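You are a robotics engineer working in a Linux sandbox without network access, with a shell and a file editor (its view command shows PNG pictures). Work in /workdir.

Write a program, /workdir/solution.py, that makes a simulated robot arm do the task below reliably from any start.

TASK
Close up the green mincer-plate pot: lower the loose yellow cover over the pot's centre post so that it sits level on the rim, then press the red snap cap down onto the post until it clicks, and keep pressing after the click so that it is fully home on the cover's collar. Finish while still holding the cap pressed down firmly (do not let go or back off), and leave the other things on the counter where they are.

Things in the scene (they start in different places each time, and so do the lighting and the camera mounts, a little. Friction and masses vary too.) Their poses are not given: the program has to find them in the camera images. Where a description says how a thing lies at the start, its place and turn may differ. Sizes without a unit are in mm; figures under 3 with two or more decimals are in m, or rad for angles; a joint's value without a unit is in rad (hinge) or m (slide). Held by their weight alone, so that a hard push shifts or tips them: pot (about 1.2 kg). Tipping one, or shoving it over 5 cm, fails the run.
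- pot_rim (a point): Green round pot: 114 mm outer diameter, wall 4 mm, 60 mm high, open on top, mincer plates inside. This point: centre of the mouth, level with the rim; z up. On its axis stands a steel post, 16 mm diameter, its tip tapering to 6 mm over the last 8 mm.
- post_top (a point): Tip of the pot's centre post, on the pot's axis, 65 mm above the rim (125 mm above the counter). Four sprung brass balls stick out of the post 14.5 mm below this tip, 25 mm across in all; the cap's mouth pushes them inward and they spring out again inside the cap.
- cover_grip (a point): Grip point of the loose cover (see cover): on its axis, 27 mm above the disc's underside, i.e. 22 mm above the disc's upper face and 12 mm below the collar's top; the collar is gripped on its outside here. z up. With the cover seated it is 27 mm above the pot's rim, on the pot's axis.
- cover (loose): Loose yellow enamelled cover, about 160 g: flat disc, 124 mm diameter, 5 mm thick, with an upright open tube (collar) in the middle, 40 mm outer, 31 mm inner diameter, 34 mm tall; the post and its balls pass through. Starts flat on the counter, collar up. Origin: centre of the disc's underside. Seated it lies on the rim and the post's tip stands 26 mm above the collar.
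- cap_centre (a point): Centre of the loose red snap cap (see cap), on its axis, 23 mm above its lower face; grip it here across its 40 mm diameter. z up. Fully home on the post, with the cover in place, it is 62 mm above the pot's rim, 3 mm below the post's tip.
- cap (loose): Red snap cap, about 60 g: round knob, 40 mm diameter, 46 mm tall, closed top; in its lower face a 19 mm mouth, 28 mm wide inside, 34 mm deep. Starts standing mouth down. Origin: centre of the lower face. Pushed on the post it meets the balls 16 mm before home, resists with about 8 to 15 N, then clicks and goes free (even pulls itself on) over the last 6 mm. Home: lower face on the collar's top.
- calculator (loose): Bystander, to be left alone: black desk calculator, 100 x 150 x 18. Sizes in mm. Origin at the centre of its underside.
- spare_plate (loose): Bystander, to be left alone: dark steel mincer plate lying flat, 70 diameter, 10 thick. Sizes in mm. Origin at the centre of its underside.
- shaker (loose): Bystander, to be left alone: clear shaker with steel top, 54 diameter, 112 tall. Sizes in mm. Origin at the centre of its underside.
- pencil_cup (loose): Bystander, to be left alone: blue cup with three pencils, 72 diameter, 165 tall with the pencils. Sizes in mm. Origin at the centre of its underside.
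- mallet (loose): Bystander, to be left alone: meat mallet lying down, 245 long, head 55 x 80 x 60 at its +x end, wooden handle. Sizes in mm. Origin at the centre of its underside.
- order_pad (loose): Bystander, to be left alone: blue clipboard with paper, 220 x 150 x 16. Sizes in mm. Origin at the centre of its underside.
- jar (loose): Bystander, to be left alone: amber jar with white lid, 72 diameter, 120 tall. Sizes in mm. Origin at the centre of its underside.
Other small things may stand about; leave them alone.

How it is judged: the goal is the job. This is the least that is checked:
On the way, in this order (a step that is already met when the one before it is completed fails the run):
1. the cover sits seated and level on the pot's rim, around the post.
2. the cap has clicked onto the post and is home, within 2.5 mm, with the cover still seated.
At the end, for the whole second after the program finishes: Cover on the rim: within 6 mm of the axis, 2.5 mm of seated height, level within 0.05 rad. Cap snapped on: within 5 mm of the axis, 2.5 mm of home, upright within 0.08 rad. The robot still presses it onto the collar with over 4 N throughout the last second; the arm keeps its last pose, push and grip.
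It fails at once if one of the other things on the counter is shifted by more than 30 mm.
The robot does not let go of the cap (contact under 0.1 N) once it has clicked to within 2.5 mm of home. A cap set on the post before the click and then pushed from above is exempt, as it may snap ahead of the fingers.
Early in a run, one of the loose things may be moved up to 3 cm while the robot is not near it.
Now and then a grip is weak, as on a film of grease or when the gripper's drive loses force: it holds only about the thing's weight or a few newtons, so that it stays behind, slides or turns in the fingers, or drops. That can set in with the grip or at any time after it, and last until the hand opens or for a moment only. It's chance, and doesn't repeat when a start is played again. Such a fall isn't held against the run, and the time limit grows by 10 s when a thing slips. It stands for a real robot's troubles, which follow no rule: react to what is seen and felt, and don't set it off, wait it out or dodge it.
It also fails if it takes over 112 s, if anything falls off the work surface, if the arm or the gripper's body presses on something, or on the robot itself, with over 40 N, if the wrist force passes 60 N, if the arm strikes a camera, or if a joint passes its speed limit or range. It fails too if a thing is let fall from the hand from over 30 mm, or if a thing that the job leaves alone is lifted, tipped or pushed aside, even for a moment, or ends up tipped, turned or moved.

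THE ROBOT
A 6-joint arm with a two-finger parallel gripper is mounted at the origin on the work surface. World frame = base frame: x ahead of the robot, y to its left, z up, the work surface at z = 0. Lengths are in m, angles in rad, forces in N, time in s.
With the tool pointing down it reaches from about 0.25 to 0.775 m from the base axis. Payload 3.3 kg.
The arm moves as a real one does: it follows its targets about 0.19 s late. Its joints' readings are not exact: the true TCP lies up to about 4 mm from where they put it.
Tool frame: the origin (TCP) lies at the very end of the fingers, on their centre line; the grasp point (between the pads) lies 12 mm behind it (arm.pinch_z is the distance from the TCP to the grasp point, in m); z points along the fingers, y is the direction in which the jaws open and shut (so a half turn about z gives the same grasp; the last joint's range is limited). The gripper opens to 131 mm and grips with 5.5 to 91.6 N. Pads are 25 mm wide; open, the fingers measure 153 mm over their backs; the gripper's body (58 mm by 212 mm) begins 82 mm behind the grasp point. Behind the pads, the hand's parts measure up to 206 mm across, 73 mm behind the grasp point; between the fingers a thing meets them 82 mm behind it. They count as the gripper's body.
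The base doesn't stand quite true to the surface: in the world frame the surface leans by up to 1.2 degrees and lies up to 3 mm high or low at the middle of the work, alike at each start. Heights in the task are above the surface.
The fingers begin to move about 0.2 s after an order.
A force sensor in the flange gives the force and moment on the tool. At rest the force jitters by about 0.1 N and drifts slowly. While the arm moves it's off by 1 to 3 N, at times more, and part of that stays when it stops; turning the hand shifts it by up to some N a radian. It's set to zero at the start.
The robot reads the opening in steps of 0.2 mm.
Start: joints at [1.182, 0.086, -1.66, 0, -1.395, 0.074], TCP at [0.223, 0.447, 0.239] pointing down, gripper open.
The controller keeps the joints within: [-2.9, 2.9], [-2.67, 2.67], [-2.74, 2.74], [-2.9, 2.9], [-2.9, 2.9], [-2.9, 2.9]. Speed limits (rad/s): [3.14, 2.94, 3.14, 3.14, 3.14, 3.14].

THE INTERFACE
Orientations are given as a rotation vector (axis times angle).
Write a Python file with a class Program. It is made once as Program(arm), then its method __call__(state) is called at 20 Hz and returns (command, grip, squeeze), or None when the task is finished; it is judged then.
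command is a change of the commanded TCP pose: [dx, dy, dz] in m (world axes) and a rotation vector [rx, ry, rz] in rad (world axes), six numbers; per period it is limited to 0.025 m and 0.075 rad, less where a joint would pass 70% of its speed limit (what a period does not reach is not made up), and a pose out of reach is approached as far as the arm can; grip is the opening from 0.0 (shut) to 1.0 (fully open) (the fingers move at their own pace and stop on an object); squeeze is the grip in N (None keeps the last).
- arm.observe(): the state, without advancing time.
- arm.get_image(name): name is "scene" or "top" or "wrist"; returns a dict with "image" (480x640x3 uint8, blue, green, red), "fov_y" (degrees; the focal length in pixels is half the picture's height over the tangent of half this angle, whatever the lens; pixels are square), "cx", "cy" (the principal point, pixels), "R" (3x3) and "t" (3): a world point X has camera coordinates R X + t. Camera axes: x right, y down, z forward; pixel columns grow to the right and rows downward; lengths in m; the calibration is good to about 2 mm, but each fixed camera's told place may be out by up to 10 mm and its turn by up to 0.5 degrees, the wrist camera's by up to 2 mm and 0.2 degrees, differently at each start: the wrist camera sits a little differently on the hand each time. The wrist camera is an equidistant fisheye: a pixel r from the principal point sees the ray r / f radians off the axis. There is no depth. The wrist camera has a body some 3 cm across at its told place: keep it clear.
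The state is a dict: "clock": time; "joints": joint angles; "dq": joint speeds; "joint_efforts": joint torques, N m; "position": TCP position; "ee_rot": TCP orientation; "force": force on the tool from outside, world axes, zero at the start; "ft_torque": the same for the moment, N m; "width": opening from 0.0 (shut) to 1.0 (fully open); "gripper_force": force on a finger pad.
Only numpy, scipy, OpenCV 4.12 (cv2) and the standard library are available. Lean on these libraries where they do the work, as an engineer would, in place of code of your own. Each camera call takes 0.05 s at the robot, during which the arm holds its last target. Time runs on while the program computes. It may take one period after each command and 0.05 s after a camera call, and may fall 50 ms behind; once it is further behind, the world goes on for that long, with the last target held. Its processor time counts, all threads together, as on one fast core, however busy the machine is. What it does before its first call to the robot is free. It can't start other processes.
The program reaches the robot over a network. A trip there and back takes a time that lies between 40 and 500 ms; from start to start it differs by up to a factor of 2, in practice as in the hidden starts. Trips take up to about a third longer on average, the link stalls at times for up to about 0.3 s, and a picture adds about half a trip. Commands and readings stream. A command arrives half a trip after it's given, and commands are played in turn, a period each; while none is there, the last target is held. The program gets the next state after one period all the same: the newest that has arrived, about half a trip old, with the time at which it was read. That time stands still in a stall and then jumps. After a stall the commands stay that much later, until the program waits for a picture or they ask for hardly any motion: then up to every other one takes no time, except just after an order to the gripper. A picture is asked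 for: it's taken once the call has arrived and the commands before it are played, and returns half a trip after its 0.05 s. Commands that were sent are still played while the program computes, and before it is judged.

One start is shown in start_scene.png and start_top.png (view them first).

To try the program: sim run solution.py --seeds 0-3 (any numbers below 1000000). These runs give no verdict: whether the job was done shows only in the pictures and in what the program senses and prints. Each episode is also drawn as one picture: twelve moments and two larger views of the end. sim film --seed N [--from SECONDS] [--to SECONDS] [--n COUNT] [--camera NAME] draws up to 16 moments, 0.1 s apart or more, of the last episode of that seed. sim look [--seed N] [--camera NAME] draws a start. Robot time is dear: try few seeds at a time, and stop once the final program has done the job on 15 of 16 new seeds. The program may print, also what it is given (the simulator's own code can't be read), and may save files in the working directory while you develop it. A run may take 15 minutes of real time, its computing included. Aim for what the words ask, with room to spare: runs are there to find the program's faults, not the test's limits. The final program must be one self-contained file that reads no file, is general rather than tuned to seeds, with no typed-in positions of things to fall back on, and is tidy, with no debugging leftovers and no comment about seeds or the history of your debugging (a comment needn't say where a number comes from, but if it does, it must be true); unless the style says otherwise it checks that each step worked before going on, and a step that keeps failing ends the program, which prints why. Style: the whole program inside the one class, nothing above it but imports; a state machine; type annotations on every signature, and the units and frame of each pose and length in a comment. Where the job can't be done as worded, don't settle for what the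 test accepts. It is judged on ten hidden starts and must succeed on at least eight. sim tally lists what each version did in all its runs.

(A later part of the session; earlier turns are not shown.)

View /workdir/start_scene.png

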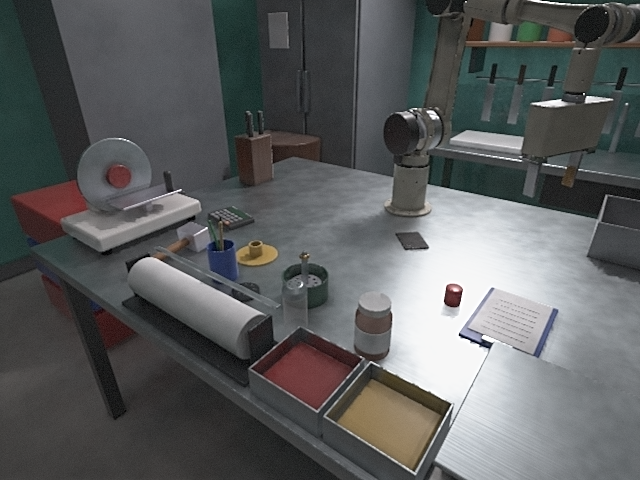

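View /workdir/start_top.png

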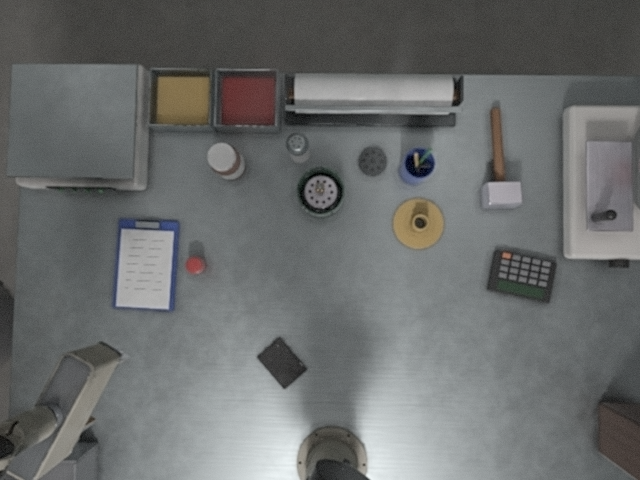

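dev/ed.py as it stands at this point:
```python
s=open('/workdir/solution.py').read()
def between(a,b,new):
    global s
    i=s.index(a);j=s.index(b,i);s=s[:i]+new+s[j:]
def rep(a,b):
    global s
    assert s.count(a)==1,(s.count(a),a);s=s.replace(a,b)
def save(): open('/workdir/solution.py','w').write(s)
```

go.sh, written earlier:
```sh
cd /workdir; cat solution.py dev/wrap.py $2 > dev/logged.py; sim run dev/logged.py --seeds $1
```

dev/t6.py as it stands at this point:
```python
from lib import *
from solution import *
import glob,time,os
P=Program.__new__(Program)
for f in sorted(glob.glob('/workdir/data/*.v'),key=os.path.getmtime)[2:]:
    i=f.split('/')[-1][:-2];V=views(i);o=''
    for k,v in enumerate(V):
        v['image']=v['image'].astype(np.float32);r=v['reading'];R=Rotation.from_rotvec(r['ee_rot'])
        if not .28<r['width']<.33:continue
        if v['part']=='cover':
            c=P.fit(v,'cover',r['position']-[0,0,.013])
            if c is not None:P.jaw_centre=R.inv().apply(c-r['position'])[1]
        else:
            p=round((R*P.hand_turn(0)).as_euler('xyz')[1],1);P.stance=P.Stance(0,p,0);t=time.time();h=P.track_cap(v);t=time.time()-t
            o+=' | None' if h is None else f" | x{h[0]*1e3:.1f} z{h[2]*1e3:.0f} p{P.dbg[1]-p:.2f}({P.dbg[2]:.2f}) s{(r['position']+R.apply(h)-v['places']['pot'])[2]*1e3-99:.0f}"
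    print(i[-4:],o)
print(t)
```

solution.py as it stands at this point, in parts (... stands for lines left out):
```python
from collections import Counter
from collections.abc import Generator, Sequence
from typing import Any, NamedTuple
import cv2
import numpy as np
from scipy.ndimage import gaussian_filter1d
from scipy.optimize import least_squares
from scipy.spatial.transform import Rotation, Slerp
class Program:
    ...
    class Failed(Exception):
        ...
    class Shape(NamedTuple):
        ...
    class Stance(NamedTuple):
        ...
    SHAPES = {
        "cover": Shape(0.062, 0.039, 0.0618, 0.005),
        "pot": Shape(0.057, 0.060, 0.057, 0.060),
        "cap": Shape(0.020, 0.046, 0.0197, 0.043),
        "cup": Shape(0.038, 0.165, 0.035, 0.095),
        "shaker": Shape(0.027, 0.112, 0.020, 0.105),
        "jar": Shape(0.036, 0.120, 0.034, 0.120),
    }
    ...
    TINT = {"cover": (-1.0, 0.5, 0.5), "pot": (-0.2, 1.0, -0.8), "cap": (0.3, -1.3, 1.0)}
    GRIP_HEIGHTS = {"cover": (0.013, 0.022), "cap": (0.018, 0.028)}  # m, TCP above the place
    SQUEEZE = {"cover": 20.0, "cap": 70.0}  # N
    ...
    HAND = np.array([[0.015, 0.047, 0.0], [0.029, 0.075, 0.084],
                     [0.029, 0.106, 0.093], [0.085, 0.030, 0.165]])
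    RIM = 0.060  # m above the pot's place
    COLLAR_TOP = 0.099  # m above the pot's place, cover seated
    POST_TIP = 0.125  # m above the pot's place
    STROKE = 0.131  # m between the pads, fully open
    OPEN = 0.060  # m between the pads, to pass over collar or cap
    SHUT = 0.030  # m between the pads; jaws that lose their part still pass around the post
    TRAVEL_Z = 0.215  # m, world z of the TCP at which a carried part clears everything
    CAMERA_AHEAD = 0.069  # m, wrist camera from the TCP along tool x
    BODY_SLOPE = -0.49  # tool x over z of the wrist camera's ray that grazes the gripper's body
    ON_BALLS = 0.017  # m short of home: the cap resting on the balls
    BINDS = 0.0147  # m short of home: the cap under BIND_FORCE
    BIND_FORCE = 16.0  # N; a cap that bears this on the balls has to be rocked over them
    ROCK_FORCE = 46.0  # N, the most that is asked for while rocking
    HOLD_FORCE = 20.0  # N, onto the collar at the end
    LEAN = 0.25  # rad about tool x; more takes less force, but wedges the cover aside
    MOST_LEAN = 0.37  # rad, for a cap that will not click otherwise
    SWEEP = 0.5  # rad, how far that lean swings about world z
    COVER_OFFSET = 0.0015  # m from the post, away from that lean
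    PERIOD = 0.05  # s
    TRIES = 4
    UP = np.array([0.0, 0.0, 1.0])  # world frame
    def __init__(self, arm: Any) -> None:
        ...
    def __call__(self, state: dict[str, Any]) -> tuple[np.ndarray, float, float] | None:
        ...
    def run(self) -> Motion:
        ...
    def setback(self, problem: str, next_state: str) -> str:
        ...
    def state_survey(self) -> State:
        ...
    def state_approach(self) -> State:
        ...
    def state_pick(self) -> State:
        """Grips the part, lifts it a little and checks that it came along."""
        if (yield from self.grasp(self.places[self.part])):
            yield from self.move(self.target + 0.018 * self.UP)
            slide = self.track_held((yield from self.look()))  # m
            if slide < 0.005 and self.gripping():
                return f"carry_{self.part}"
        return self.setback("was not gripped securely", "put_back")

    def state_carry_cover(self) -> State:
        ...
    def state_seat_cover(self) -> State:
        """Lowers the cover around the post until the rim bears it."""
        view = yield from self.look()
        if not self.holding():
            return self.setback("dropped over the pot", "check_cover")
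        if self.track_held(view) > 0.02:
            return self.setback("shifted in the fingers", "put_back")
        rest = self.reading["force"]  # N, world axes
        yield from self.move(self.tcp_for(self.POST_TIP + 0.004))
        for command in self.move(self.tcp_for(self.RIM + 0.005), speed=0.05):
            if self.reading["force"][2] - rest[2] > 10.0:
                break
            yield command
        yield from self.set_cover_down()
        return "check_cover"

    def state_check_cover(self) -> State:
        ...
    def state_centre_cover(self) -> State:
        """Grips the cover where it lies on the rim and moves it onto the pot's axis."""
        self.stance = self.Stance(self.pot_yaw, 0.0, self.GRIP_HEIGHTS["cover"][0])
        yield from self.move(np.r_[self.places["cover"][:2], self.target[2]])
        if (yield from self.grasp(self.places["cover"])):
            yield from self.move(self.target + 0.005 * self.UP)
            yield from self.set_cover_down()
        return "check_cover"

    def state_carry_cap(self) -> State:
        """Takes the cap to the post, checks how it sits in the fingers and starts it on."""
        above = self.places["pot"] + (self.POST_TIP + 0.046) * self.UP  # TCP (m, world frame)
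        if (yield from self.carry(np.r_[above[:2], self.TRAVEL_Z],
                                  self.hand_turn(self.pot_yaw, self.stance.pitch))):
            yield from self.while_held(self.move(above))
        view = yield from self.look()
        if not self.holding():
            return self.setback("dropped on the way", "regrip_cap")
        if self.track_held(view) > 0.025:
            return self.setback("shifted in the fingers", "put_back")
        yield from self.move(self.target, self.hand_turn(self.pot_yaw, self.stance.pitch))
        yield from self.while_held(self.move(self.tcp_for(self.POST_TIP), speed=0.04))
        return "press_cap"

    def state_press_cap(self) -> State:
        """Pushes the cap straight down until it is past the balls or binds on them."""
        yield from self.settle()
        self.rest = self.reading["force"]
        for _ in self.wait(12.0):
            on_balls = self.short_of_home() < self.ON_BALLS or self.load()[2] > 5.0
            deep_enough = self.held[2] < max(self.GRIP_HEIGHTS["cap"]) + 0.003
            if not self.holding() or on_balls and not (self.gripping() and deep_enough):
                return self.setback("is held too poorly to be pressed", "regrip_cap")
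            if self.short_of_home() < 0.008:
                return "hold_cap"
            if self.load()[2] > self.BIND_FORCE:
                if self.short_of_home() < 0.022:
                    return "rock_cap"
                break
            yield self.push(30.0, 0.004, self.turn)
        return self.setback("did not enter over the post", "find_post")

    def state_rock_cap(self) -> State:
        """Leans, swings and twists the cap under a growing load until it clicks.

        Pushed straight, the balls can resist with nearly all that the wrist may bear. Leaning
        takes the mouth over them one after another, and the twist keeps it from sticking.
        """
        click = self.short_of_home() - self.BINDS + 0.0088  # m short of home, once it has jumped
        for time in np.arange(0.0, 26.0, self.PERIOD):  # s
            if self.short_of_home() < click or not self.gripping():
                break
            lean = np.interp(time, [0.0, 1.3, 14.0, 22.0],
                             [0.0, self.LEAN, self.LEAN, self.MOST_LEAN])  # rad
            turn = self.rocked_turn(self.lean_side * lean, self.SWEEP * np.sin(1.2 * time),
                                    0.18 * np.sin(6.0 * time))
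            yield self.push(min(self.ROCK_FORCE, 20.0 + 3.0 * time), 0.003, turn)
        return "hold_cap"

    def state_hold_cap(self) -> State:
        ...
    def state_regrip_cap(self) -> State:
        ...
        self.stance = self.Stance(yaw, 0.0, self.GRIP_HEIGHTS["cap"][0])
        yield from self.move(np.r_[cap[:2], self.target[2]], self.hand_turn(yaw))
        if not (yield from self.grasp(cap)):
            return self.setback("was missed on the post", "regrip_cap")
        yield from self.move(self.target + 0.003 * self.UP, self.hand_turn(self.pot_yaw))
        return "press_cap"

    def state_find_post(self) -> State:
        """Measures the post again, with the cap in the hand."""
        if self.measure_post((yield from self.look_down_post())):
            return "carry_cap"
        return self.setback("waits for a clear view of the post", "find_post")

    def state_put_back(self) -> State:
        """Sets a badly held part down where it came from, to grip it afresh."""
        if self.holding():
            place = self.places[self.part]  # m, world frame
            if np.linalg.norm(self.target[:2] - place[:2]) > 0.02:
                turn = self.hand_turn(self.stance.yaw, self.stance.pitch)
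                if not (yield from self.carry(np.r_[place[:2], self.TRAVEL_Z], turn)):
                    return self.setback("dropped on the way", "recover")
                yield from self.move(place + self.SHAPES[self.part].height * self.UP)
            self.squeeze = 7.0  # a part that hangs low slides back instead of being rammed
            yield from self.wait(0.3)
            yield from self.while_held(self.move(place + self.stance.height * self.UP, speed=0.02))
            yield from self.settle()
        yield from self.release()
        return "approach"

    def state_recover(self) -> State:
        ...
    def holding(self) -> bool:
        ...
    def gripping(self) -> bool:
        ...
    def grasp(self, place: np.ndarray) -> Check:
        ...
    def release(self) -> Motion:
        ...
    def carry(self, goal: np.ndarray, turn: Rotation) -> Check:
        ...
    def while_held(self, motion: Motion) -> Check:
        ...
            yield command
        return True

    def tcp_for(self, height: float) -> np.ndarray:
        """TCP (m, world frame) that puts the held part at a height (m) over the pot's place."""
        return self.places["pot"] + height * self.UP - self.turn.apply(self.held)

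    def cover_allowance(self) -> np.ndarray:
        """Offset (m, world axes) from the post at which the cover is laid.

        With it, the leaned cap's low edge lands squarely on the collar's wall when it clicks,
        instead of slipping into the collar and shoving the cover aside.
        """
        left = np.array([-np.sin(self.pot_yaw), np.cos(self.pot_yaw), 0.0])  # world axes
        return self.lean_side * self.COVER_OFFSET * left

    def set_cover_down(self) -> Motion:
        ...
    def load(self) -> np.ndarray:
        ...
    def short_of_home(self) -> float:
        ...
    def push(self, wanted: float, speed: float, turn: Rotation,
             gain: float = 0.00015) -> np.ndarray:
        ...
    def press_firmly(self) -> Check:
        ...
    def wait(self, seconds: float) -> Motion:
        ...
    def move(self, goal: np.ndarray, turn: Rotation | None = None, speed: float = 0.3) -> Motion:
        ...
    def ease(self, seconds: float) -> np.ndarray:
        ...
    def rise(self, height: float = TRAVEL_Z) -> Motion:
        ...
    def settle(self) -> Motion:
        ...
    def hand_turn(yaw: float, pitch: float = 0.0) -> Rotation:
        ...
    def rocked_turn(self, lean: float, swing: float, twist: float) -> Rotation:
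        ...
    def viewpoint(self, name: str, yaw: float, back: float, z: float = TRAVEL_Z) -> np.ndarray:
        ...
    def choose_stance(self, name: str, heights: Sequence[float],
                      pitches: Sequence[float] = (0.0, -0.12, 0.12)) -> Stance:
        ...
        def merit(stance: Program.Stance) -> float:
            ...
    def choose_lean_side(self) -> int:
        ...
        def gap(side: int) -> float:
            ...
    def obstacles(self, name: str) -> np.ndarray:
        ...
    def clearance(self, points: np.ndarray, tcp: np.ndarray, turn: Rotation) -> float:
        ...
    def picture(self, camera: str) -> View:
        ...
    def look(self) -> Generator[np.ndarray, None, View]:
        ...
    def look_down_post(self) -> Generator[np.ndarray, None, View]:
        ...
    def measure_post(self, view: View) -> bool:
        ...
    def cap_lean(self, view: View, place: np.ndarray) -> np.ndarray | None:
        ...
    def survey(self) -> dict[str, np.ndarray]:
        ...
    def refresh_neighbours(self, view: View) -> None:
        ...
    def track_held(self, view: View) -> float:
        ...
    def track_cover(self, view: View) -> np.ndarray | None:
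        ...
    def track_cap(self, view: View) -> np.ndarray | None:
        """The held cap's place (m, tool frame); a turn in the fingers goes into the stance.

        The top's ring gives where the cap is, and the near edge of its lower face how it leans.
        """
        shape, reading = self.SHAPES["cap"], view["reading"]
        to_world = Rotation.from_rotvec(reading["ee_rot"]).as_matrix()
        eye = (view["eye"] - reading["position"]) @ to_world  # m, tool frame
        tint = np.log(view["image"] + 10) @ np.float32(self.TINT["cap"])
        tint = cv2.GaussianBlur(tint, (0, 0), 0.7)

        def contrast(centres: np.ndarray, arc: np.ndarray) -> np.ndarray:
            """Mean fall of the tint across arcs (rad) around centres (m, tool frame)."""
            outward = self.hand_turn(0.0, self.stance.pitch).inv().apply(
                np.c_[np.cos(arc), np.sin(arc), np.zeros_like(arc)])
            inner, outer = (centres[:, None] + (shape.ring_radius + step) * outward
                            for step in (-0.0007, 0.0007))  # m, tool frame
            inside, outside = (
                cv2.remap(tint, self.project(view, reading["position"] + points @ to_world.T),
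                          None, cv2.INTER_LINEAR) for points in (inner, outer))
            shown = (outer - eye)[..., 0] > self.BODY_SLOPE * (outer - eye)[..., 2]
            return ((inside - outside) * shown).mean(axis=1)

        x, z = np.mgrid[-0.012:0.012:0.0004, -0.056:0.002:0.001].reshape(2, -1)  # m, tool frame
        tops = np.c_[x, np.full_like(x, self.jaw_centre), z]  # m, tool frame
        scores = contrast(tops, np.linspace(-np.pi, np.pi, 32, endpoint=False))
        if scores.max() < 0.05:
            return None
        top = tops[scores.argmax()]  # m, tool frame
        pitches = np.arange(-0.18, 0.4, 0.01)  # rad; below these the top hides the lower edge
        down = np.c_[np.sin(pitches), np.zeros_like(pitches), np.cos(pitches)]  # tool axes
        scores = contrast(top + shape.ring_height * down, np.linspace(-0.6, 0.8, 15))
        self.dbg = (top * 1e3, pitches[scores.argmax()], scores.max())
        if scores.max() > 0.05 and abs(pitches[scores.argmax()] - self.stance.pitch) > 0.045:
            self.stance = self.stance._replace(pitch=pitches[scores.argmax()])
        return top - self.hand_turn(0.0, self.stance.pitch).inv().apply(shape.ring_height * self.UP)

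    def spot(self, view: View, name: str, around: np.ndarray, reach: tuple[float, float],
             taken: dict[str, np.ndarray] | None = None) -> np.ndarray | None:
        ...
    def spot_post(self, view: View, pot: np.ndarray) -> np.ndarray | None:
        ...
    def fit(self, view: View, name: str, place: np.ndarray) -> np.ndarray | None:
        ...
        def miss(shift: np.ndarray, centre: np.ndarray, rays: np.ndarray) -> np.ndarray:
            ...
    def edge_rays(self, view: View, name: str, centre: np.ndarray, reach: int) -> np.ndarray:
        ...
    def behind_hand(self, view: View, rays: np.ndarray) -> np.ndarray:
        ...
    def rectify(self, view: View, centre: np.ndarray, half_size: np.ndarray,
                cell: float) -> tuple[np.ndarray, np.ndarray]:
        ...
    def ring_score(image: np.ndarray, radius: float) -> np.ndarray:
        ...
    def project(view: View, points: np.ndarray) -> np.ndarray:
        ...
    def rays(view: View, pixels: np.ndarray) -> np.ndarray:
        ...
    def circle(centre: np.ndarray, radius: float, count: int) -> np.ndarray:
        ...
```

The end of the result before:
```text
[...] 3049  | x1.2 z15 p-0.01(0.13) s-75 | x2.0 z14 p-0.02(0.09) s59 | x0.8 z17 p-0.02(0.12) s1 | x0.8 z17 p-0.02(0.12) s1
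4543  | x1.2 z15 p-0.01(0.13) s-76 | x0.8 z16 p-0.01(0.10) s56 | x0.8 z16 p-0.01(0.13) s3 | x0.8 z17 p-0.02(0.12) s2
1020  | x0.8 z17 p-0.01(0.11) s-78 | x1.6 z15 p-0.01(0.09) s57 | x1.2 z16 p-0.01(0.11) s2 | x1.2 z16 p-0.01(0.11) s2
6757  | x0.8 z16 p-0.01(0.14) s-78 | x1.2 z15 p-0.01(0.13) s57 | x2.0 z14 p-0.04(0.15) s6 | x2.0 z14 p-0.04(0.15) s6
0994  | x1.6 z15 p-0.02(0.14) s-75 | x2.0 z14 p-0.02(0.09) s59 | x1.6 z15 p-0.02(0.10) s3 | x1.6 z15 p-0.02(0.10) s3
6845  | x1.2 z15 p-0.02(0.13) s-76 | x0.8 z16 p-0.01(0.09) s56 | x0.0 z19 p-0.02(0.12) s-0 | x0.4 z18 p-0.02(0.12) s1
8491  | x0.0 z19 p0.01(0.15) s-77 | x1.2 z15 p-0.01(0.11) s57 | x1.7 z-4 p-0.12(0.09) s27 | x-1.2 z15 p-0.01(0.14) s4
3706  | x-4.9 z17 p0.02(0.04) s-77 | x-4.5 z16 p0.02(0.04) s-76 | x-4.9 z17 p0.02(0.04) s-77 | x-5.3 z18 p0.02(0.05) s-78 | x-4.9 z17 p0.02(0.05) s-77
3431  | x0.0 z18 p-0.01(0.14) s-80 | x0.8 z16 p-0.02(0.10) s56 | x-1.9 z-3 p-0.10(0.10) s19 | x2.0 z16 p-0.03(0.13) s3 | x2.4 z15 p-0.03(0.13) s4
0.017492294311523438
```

```bash
cd /workdir; cat > dev/edit6.py <<'E'
from ed import *
between("        scores = contrast(tops,","        if scores.max() < 0.05",'''        moved = np.abs(tops - self.held - self.cap_axis() * shape.ring_height)  # m, tool axes
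        # The ring's size tells its distance only roughly, so the smaller movement is preferred.
        scores = (contrast(tops, np.linspace(-np.pi, np.pi, 32, endpoint=False))
                  * np.exp(-moved @ [40.0, 0.0, 12.0]))
''')
rep("top - self.hand_turn(0.0, self.stance.pitch).inv().apply(shape.ring_height * self.UP)","top - self.cap_axis() * shape.ring_height")
rep("(shape.ring_radius + step)","(shape.radius + step)")
rep("    def spot(",'''    def cap_axis(self) -> np.ndarray:
        """The held cap's upward axis (unit vector, tool frame)."""
        return self.hand_turn(0.0, self.stance.pitch).inv().apply(self.UP)

    def spot(''')
save()
E
python3 dev/edit6.py; sed -i 's/;t=time.time();h=/;P.held=np.r_[0,P.jaw_centre,-.0115]-P.cap_axis()*.03;t=time.time();h=/' dev/t6.py; python3 dev/t6.py | cut -c1-200
```

```text
3556  | x0.0 z18 p0.00(0.13) s-78 | x0.0 z18 p0.00(0.09) s54 | x0.4 z18 p-0.02(0.12) s14
7759  | x0.0 z19 p-0.02(0.19) s-84 | x1.6 z14 p0.00(0.14) s58 | x1.2 z15 p-0.03(0.18) s17
4038  | x0.0 z18 p-0.01(0.16) s-82 | x0.0 z19 p-0.02(0.12) s53 | x0.0 z19 p-0.02(0.15) s14
4182  | x0.4 z18 p-0.01(0.12) s-83 | x0.4 z18 p0.00(0.08) s55 | x0.4 z18 p-0.01(0.08) s14
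3306  | x0.0 z18 p-0.01(0.15) s-82 | x0.0 z19 p-0.02(0.12) s53 | x0.0 z19 p-0.02(0.15) s14
9788  | x0.0 z18 p-0.01(0.16) s-82 | x0.0 z19 p-0.02(0.12) s53 | x0.0 z19 p-0.02(0.15) s14
2641  | x0.0 z19 p-0.02(0.16) s-83 | x0.0 z19 p-0.02(0.12) s53 | x0.0 z19 p-0.02(0.14) s14
4263  | x0.0 z18 p-0.01(0.15) s-82 | x0.0 z19 p-0.02(0.12) s53 | x0.4 z18 p-0.03(0.14) s14
0573  | x0.0 z19 p-0.02(0.16) s-83 | x0.0 z19 p0.01(0.12) s53 | x0.0 z19 p-0.02(0.14) s14
7549  | x0.0 z19 p-0.02(0.16) s-83 | x0.0 z19 p-0.02(0.12) s53 | x-0.9 z18 p0.08(0.17) s14
1739  | x0.0 z18 p-0.01(0.15) s-82 | x0.0 z19 p-0.02(0.12) s53 | x-0.9 z18 p0.08(0.19) s7
2692  | x0.0 z18 p-0.01(0.16) s-82 | x0.0 z19 p-0.02(0.12) s53 | x0.0 z19 p-0.02(0.16) s12
3321  | x0.8 z17 p-0.01(0.12) s-82 | x0.4 z18 p0.00(0.08) s55 | x0.4 z18 p-0.01(0.09) s0
9702  | x0.0 z18 p-0.01(0.15) s-82 | x0.0 z19 p-0.02(0.12) s53 | x0.0 z19 p-0.02(0.15) s-0
6299  | x0.0 z18 p-0.01(0.19) s-83 | x1.6 z14 p0.00(0.14) s58 | x1.2 z15 p-0.03(0.18) s3
9572 
1523  | x3.7 z18 p-0.03(0.24) s-77 | x4.0 z11 p-0.07(0.19) s61 | x3.7 z18 p-0.04(0.21) s1 | x3.7 z18 p-0.04(0.21) s1
6663  | x0.4 z18 p-0.02(0.21) s-79 | x0.8 z18 p-0.02(0.15) s54 | x0.8 z17 p-0.03(0.20) s2 | x0.8 z17 p-0.03(0.20) s2
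5066  | x2.8 z18 p0.02(0.12) s-81 | x0.0 z19 p0.00(0.15) s-77 | x0.0 z18 p0.00(0.08) s54 | x0.0 z18 p-0.01(0.10) s2 | x0.4 z18 p-0.02(0.10) s2
4626  | x0.4 z18 p-0.01(0.14) s-83 | x0.4 z18 p-0.01(0.08) s55 | x0.4 z18 p-0.01(0.10) s0 | x0.4 z18 p-0.01(0.11) s0
5402  | x0.0 z18 p-0.01(0.15) s-79 | x0.0 z18 p0.00(0.10) s54 | x0.0 z19 p-0.02(0.13) s-0 | x0.0 z19 p-0.02(0.13) s-0
4082  | x-0.4 z19 p-0.01(0.14) s-79 | x0.0 z18 p-0.01(0.10) s54 | x0.0 z18 p-0.02(0.11) s1 | x0.0 z18 p-0.02(0.11) s1
6893  | x0.0 z18 p-0.01(0.09) s-77 | x0.0 z18 p-0.01(0.08) s54 | x0.0 z18 p-0.01(0.08) s1 | x0.0 z18 p-0.01(0.08) s1
6875  | x0.0 z18 p-0.02(0.13) s-80 | x0.0 z18 p-0.01(0.12) s54 | x0.0 z18 p-0.02(0.12) s2 | x0.0 z18 p-0.02(0.12) s2
7865  | x0.0 z18 p-0.01(0.15) s-79 | x0.0 z18 p-0.01(0.11) s55 | x0.0 z18 p-0.01(0.13) s9 | x0.0 z18 p0.00(0.11) s7 | x0.0 z18 p0.00(0.12) s4 | x0.0 z18 p-0.01(0.13) s3 | x0.0 z19 p-0.01(0.15) s-0 | x
9065  | x0.0 z18 p0.00(0.11) s-79 | x0.4 z17 p0.00(0.09) s55 | x0.0 z20 p-0.02(0.12) s-2 | x0.4 z19 p-0.02(0.12) s-1
9393  | x0.0 z18 p-0.01(0.13) s-80 | x0.0 z18 p-0.01(0.13) s54 | x0.0 z18 p-0.02(0.13) s1 | x0.0 z18 p-0.02(0.13) s1
3049  | x0.0 z18 p-0.01(0.13) s-78 | x0.0 z19 p-0.01(0.09) s54 | x0.0 z18 p-0.01(0.12) s0 | x0.0 z18 p-0.01(0.11) s0
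4543  | x0.0 z18 p-0.01(0.12) s-79 | x0.0 z18 p-0.01(0.10) s54 | x0.0 z18 p-0.01(0.12) s1 | x0.0 z18 p-0.01(0.12) s1
1020  | x0.0 z18 p0.00(0.11) s-79 | x0.0 z19 p0.00(0.09) s53 | x0.0 z18 p0.00(0.11) s0 | x0.0 z18 p0.00(0.11) s0
6757  | x0.0 z18 p-0.01(0.14) s-80 | x0.0 z18 p-0.01(0.12) s54 | x0.0 z19 p-0.02(0.15) s1 | x0.0 z19 p-0.03(0.15) s1
0994  | x0.0 z19 p-0.01(0.14) s-79 | x0.4 z18 p-0.01(0.09) s55 | x0.0 z19 p-0.01(0.09) s-1 | x0.0 z19 p-0.01(0.10) s-1
6845  | x0.0 z17 p-0.01(0.12) s-78 | x0.0 z18 p-0.01(0.09) s54 | x0.0 z18 p-0.02(0.12) s1 | x0.0 z19 p-0.02(0.12) s-0
8491  | x-0.4 z19 p0.01(0.15) s-77 | x0.0 z18 p-0.01(0.10) s54 | x-1.9 z8 p-0.10(0.08) s15 | x-2.0 z17 p-0.01(0.14) s2
3706  | x-6.1 z18 p0.02(0.06) s-78 | x-5.7 z19 p0.02(0.05) s-79 | x-5.7 z17 p0.02(0.06) s-77 | x-5.7 z17 p0.02(0.06) s-77 | x-5.7 z19 p0.02(0.04) s-79
3431  | x-0.4 z19 p-0.01(0.14) s-81 | x0.0 z17 p-0.01(0.10) s55 | x-3.9 z2 p-0.10(0.09) s14 | x1.2 z18 p-0.03(0.13) s1 | x1.2 z17 p-0.03(0.13) s2
0.01570606231689453
```

```bash
cd /workdir; sed -i 's/\[40.0, 0.0, 12.0\]/[50.0, 0.0, 12.0]/' solution.py; python3 dev/t6.py | grep -e ^5066 -e ^8491 -e ^3431 -e ^1523 -e ^6299; cat > dev/edit7.py <<'E'
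from ed import *
between("        self.dbg","        if scores.max() > 0.05 and","")
between("    def state_find_post","    def state_put_back","")
rep("slide < 0.005 and","slide < 0.003 and")
between("            if self.load()[2] > self.BIND_FORCE:","    def state_rock_cap",'''            if self.load()[2] > self.BIND_FORCE:
                if self.short_of_home() < 0.023:
                    return "rock_cap"
                break
            yield self.push(30.0, 0.004, self.turn)
        return self.setback("did not meet the balls where expected", "regrip_cap")

''')
between('''        rest = self.reading["force"]  # N, world axes
        yield from self.move(self.tcp_for(self.POST_TIP + 0.004))''',"        yield from self.set_cover_down()",'''        yield from self.move(self.tcp_for(self.POST_TIP + 0.004))
        yield from self.lower_to(self.RIM + 0.005)
''')
rep("self.while_held(self.move(self.tcp_for(self.POST_TIP), speed=0.04))","self.while_held(self.lower_to(self.POST_TIP))")
rep("    def cover_allowance",'''    def lower_to(self, height: float) -> Motion:
        """Lowers the held part to a height (m) over the pot's place, unless something stops it."""
        rest = self.reading["force"][2]  # N
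        for command in self.move(self.tcp_for(height), speed=0.045):
            if self.reading["force"][2] - rest > 8.0:
                return
            yield command

    def cover_allowance''')
save()
E
python3 dev/edit7.py
for m in '17 "weakrock",' '18 "grease",' '20 "dropcap",'; do set -- $m; (cat dev/fault.py; echo "MODES=($2)") > dev/f.py; bash dev/go.sh $1 dev/f.py | grep -v -e 'gf 20' -e 'stance [cp]o' -e post-pot -e ' fit '; done
```

```text
6299  | x0.0 z18 p-0.01(0.19) s-83 | x1.2 z15 p0.00(0.14) s57 | x1.2 z15 p-0.03(0.18) s3
1523  | x3.7 z18 p-0.03(0.24) s-77 | x3.6 z13 p-0.06(0.19) s60 | x3.7 z18 p-0.04(0.21) s1 | x3.7 z18 p-0.04(0.21) s1
5066  | x2.8 z18 p0.02(0.12) s-81 | x0.0 z19 p0.00(0.15) s-77 | x0.0 z18 p0.00(0.08) s54 | x0.0 z18 p-0.01(0.10) s2 | x0.4 z18 p-0.02(0.10) s2
8491  | x-0.4 z19 p0.01(0.15) s-77 | x0.0 z18 p-0.01(0.10) s54 | x-1.9 z8 p-0.10(0.08) s15 | x-2.0 z17 p-0.01(0.14) s2
3431  | x-0.4 z19 p-0.01(0.14) s-81 | x0.0 z17 p-0.01(0.10) s55 | x-3.9 z2 p-0.10(0.09) s14 | x1.2 z18 p-0.03(0.13) s1 | x1.2 z17 p-0.03(0.13) s2
seed 17: ran (87.92 s, 0.35 s of it while the program computed)
  peaks (forces smoothed over 0.04 s; joint_speed as a share of its limit): {'wrist_N': 47.3, 'joint_speed': 0.43}
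  printed:
    LOG 9986466251
      stance cap [0.236 0.    0.018] gap 51
      stance cap [0.212 0.    0.018] gap 52
      35.3 held [ 0.   0.9 21. ] slide 3.0 gf 70.0 short -80.1 [ 1.9 -0.9 -0. ]
      39.4 held [ 0.   0.9 21. ] slide 0.0 gf 70.0 short 51.4 [ 3.  -0.6  0.6]
    FAULT weakrock 45.0083
      rock at 44.4 bind 16.3 took 0.9
      47.1 held [-2.2  0.9 16.9] slide 4.6 gf 5.5 short 13.5 [ 3.6  1.2 13.9]
    47.1 s: the cap has not clicked home.
    61.5 s: the cap is held too poorly to be pressed.
      rock at 71.7 bind 15.2 took 10.1
      84.7 held [ 0.   0.9 18. ] slide 0.0 gf 69.6 short 1.0 [-0.5  4.7 20.5]
    Done: the cover is seated and the cap is held pressed home.
      END force 20.0..20.4 short 0.9 dragged [-1.1  0.3] cap-cover [-0.6 -0.6 39.3] before [-0.5 -2.8 -0. ]
seed 17 drawn, picture: /workdir/pics/film_41_17.png
1 run
seed 18: ran (87.41 s, 0.35 s of it while the program computed)
  peaks (forces smoothed over 0.04 s; joint_speed as a share of its limit): {'wrist_N': 42.28, 'joint_speed': 0.42}
  printed:
    LOG 99682836
      stance cap [-0.191  0.     0.018] gap 25
      stance cap [-0.304 -0.12   0.018] gap 18
      34.8 held [-3.1  1.5 17.7] slide 0.4 gf 70.0 short -79.1 [3.2 0.5 0.1]
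      39.1 held [-3.1  1.5 17.7] slide 0.0 gf 70.0 short 54.5 [ 3.3  1.1 -0.6]
    FAULT grease 40.3333
      55.4 held [ 1.7  1.5 -2.3] slide 20.6 gf 5.5 short 14.9 [ 2.4  1.7 11.3]
    55.4 s: the cap has not clicked home.
      rock at 73.1 bind 14.8 took 5.1
      81.9 held [ 0.2  1.5 16.9] slide 1.1 gf 68.9 short 2.6 [-2.3  2.5 24.6]
    81.9 s: the cap has turned in the fingers.
      84.2 held [ 0.2  1.5 14.9] slide 2.0 gf 68.8 short 4.1 [ 0.1  6.3 25.2]
    Done: the cover is seated and the cap is held pressed home.
      END force 19.9..20.2 short 4.1 dragged [-0.9 -2. ] cap-cover [-0.3 -2.9 42.6] before [-0.9 -2.4 -0. ]
seed 18 drawn, picture: /workdir/pics/film_42_18.png
1 run
seed 20: ran (104.75 s, 0.36 s of it while the program computed)
  peaks (forces smoothed over 0.04 s; joint_speed as a share of its limit): {'wrist_N': 43.63, 'joint_speed': 0.43}
  printed:
    LOG 187788835
    11.5 s: the cover was not gripped securely.
    21.0 s: the cover was not gripped securely.
      30.7 held [ 0.4  1.1 29.2] slide 16.2 gf 3.6 short -100.4 [ 5.6 -5.  -0.5]
    30.7 s: the cover was not gripped securely.
      stance cap [0.42  0.    0.018] gap 120
      stance cap [0.427 0.    0.018] gap 122
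      66.8 held [ 0.4  1.2 18. ] slide 0.4 gf 70.0 short -80.7 [ 4.2 -0.4 -1.3]
      70.8 held [ 0.4  1.2 18. ] slide 0.0 gf 70.0 short 54.3 [ 5.7 -2.8 -0.4]
    FAULT dropcap 71.675
    73.8 s: the cap did not meet the balls where expected.
      rock at 89.1 bind 15.2 took 9.8
      101.6 held [ 2.8  1.2 18. ] slide 2.8 gf 70.0 short 1.0 [ 4.  -2.4 18.1]
    Done: the cover is seated and the cap is held pressed home.
      END force 18.9..19.2 short 1.0 dragged [ 0.9 -1. ] cap-cover [ 1.1 -1.4 39.3] before [ 0.1 -2.  -0. ]
seed 20 drawn, picture: /workdir/pics/film_43_20.png
1 run
```

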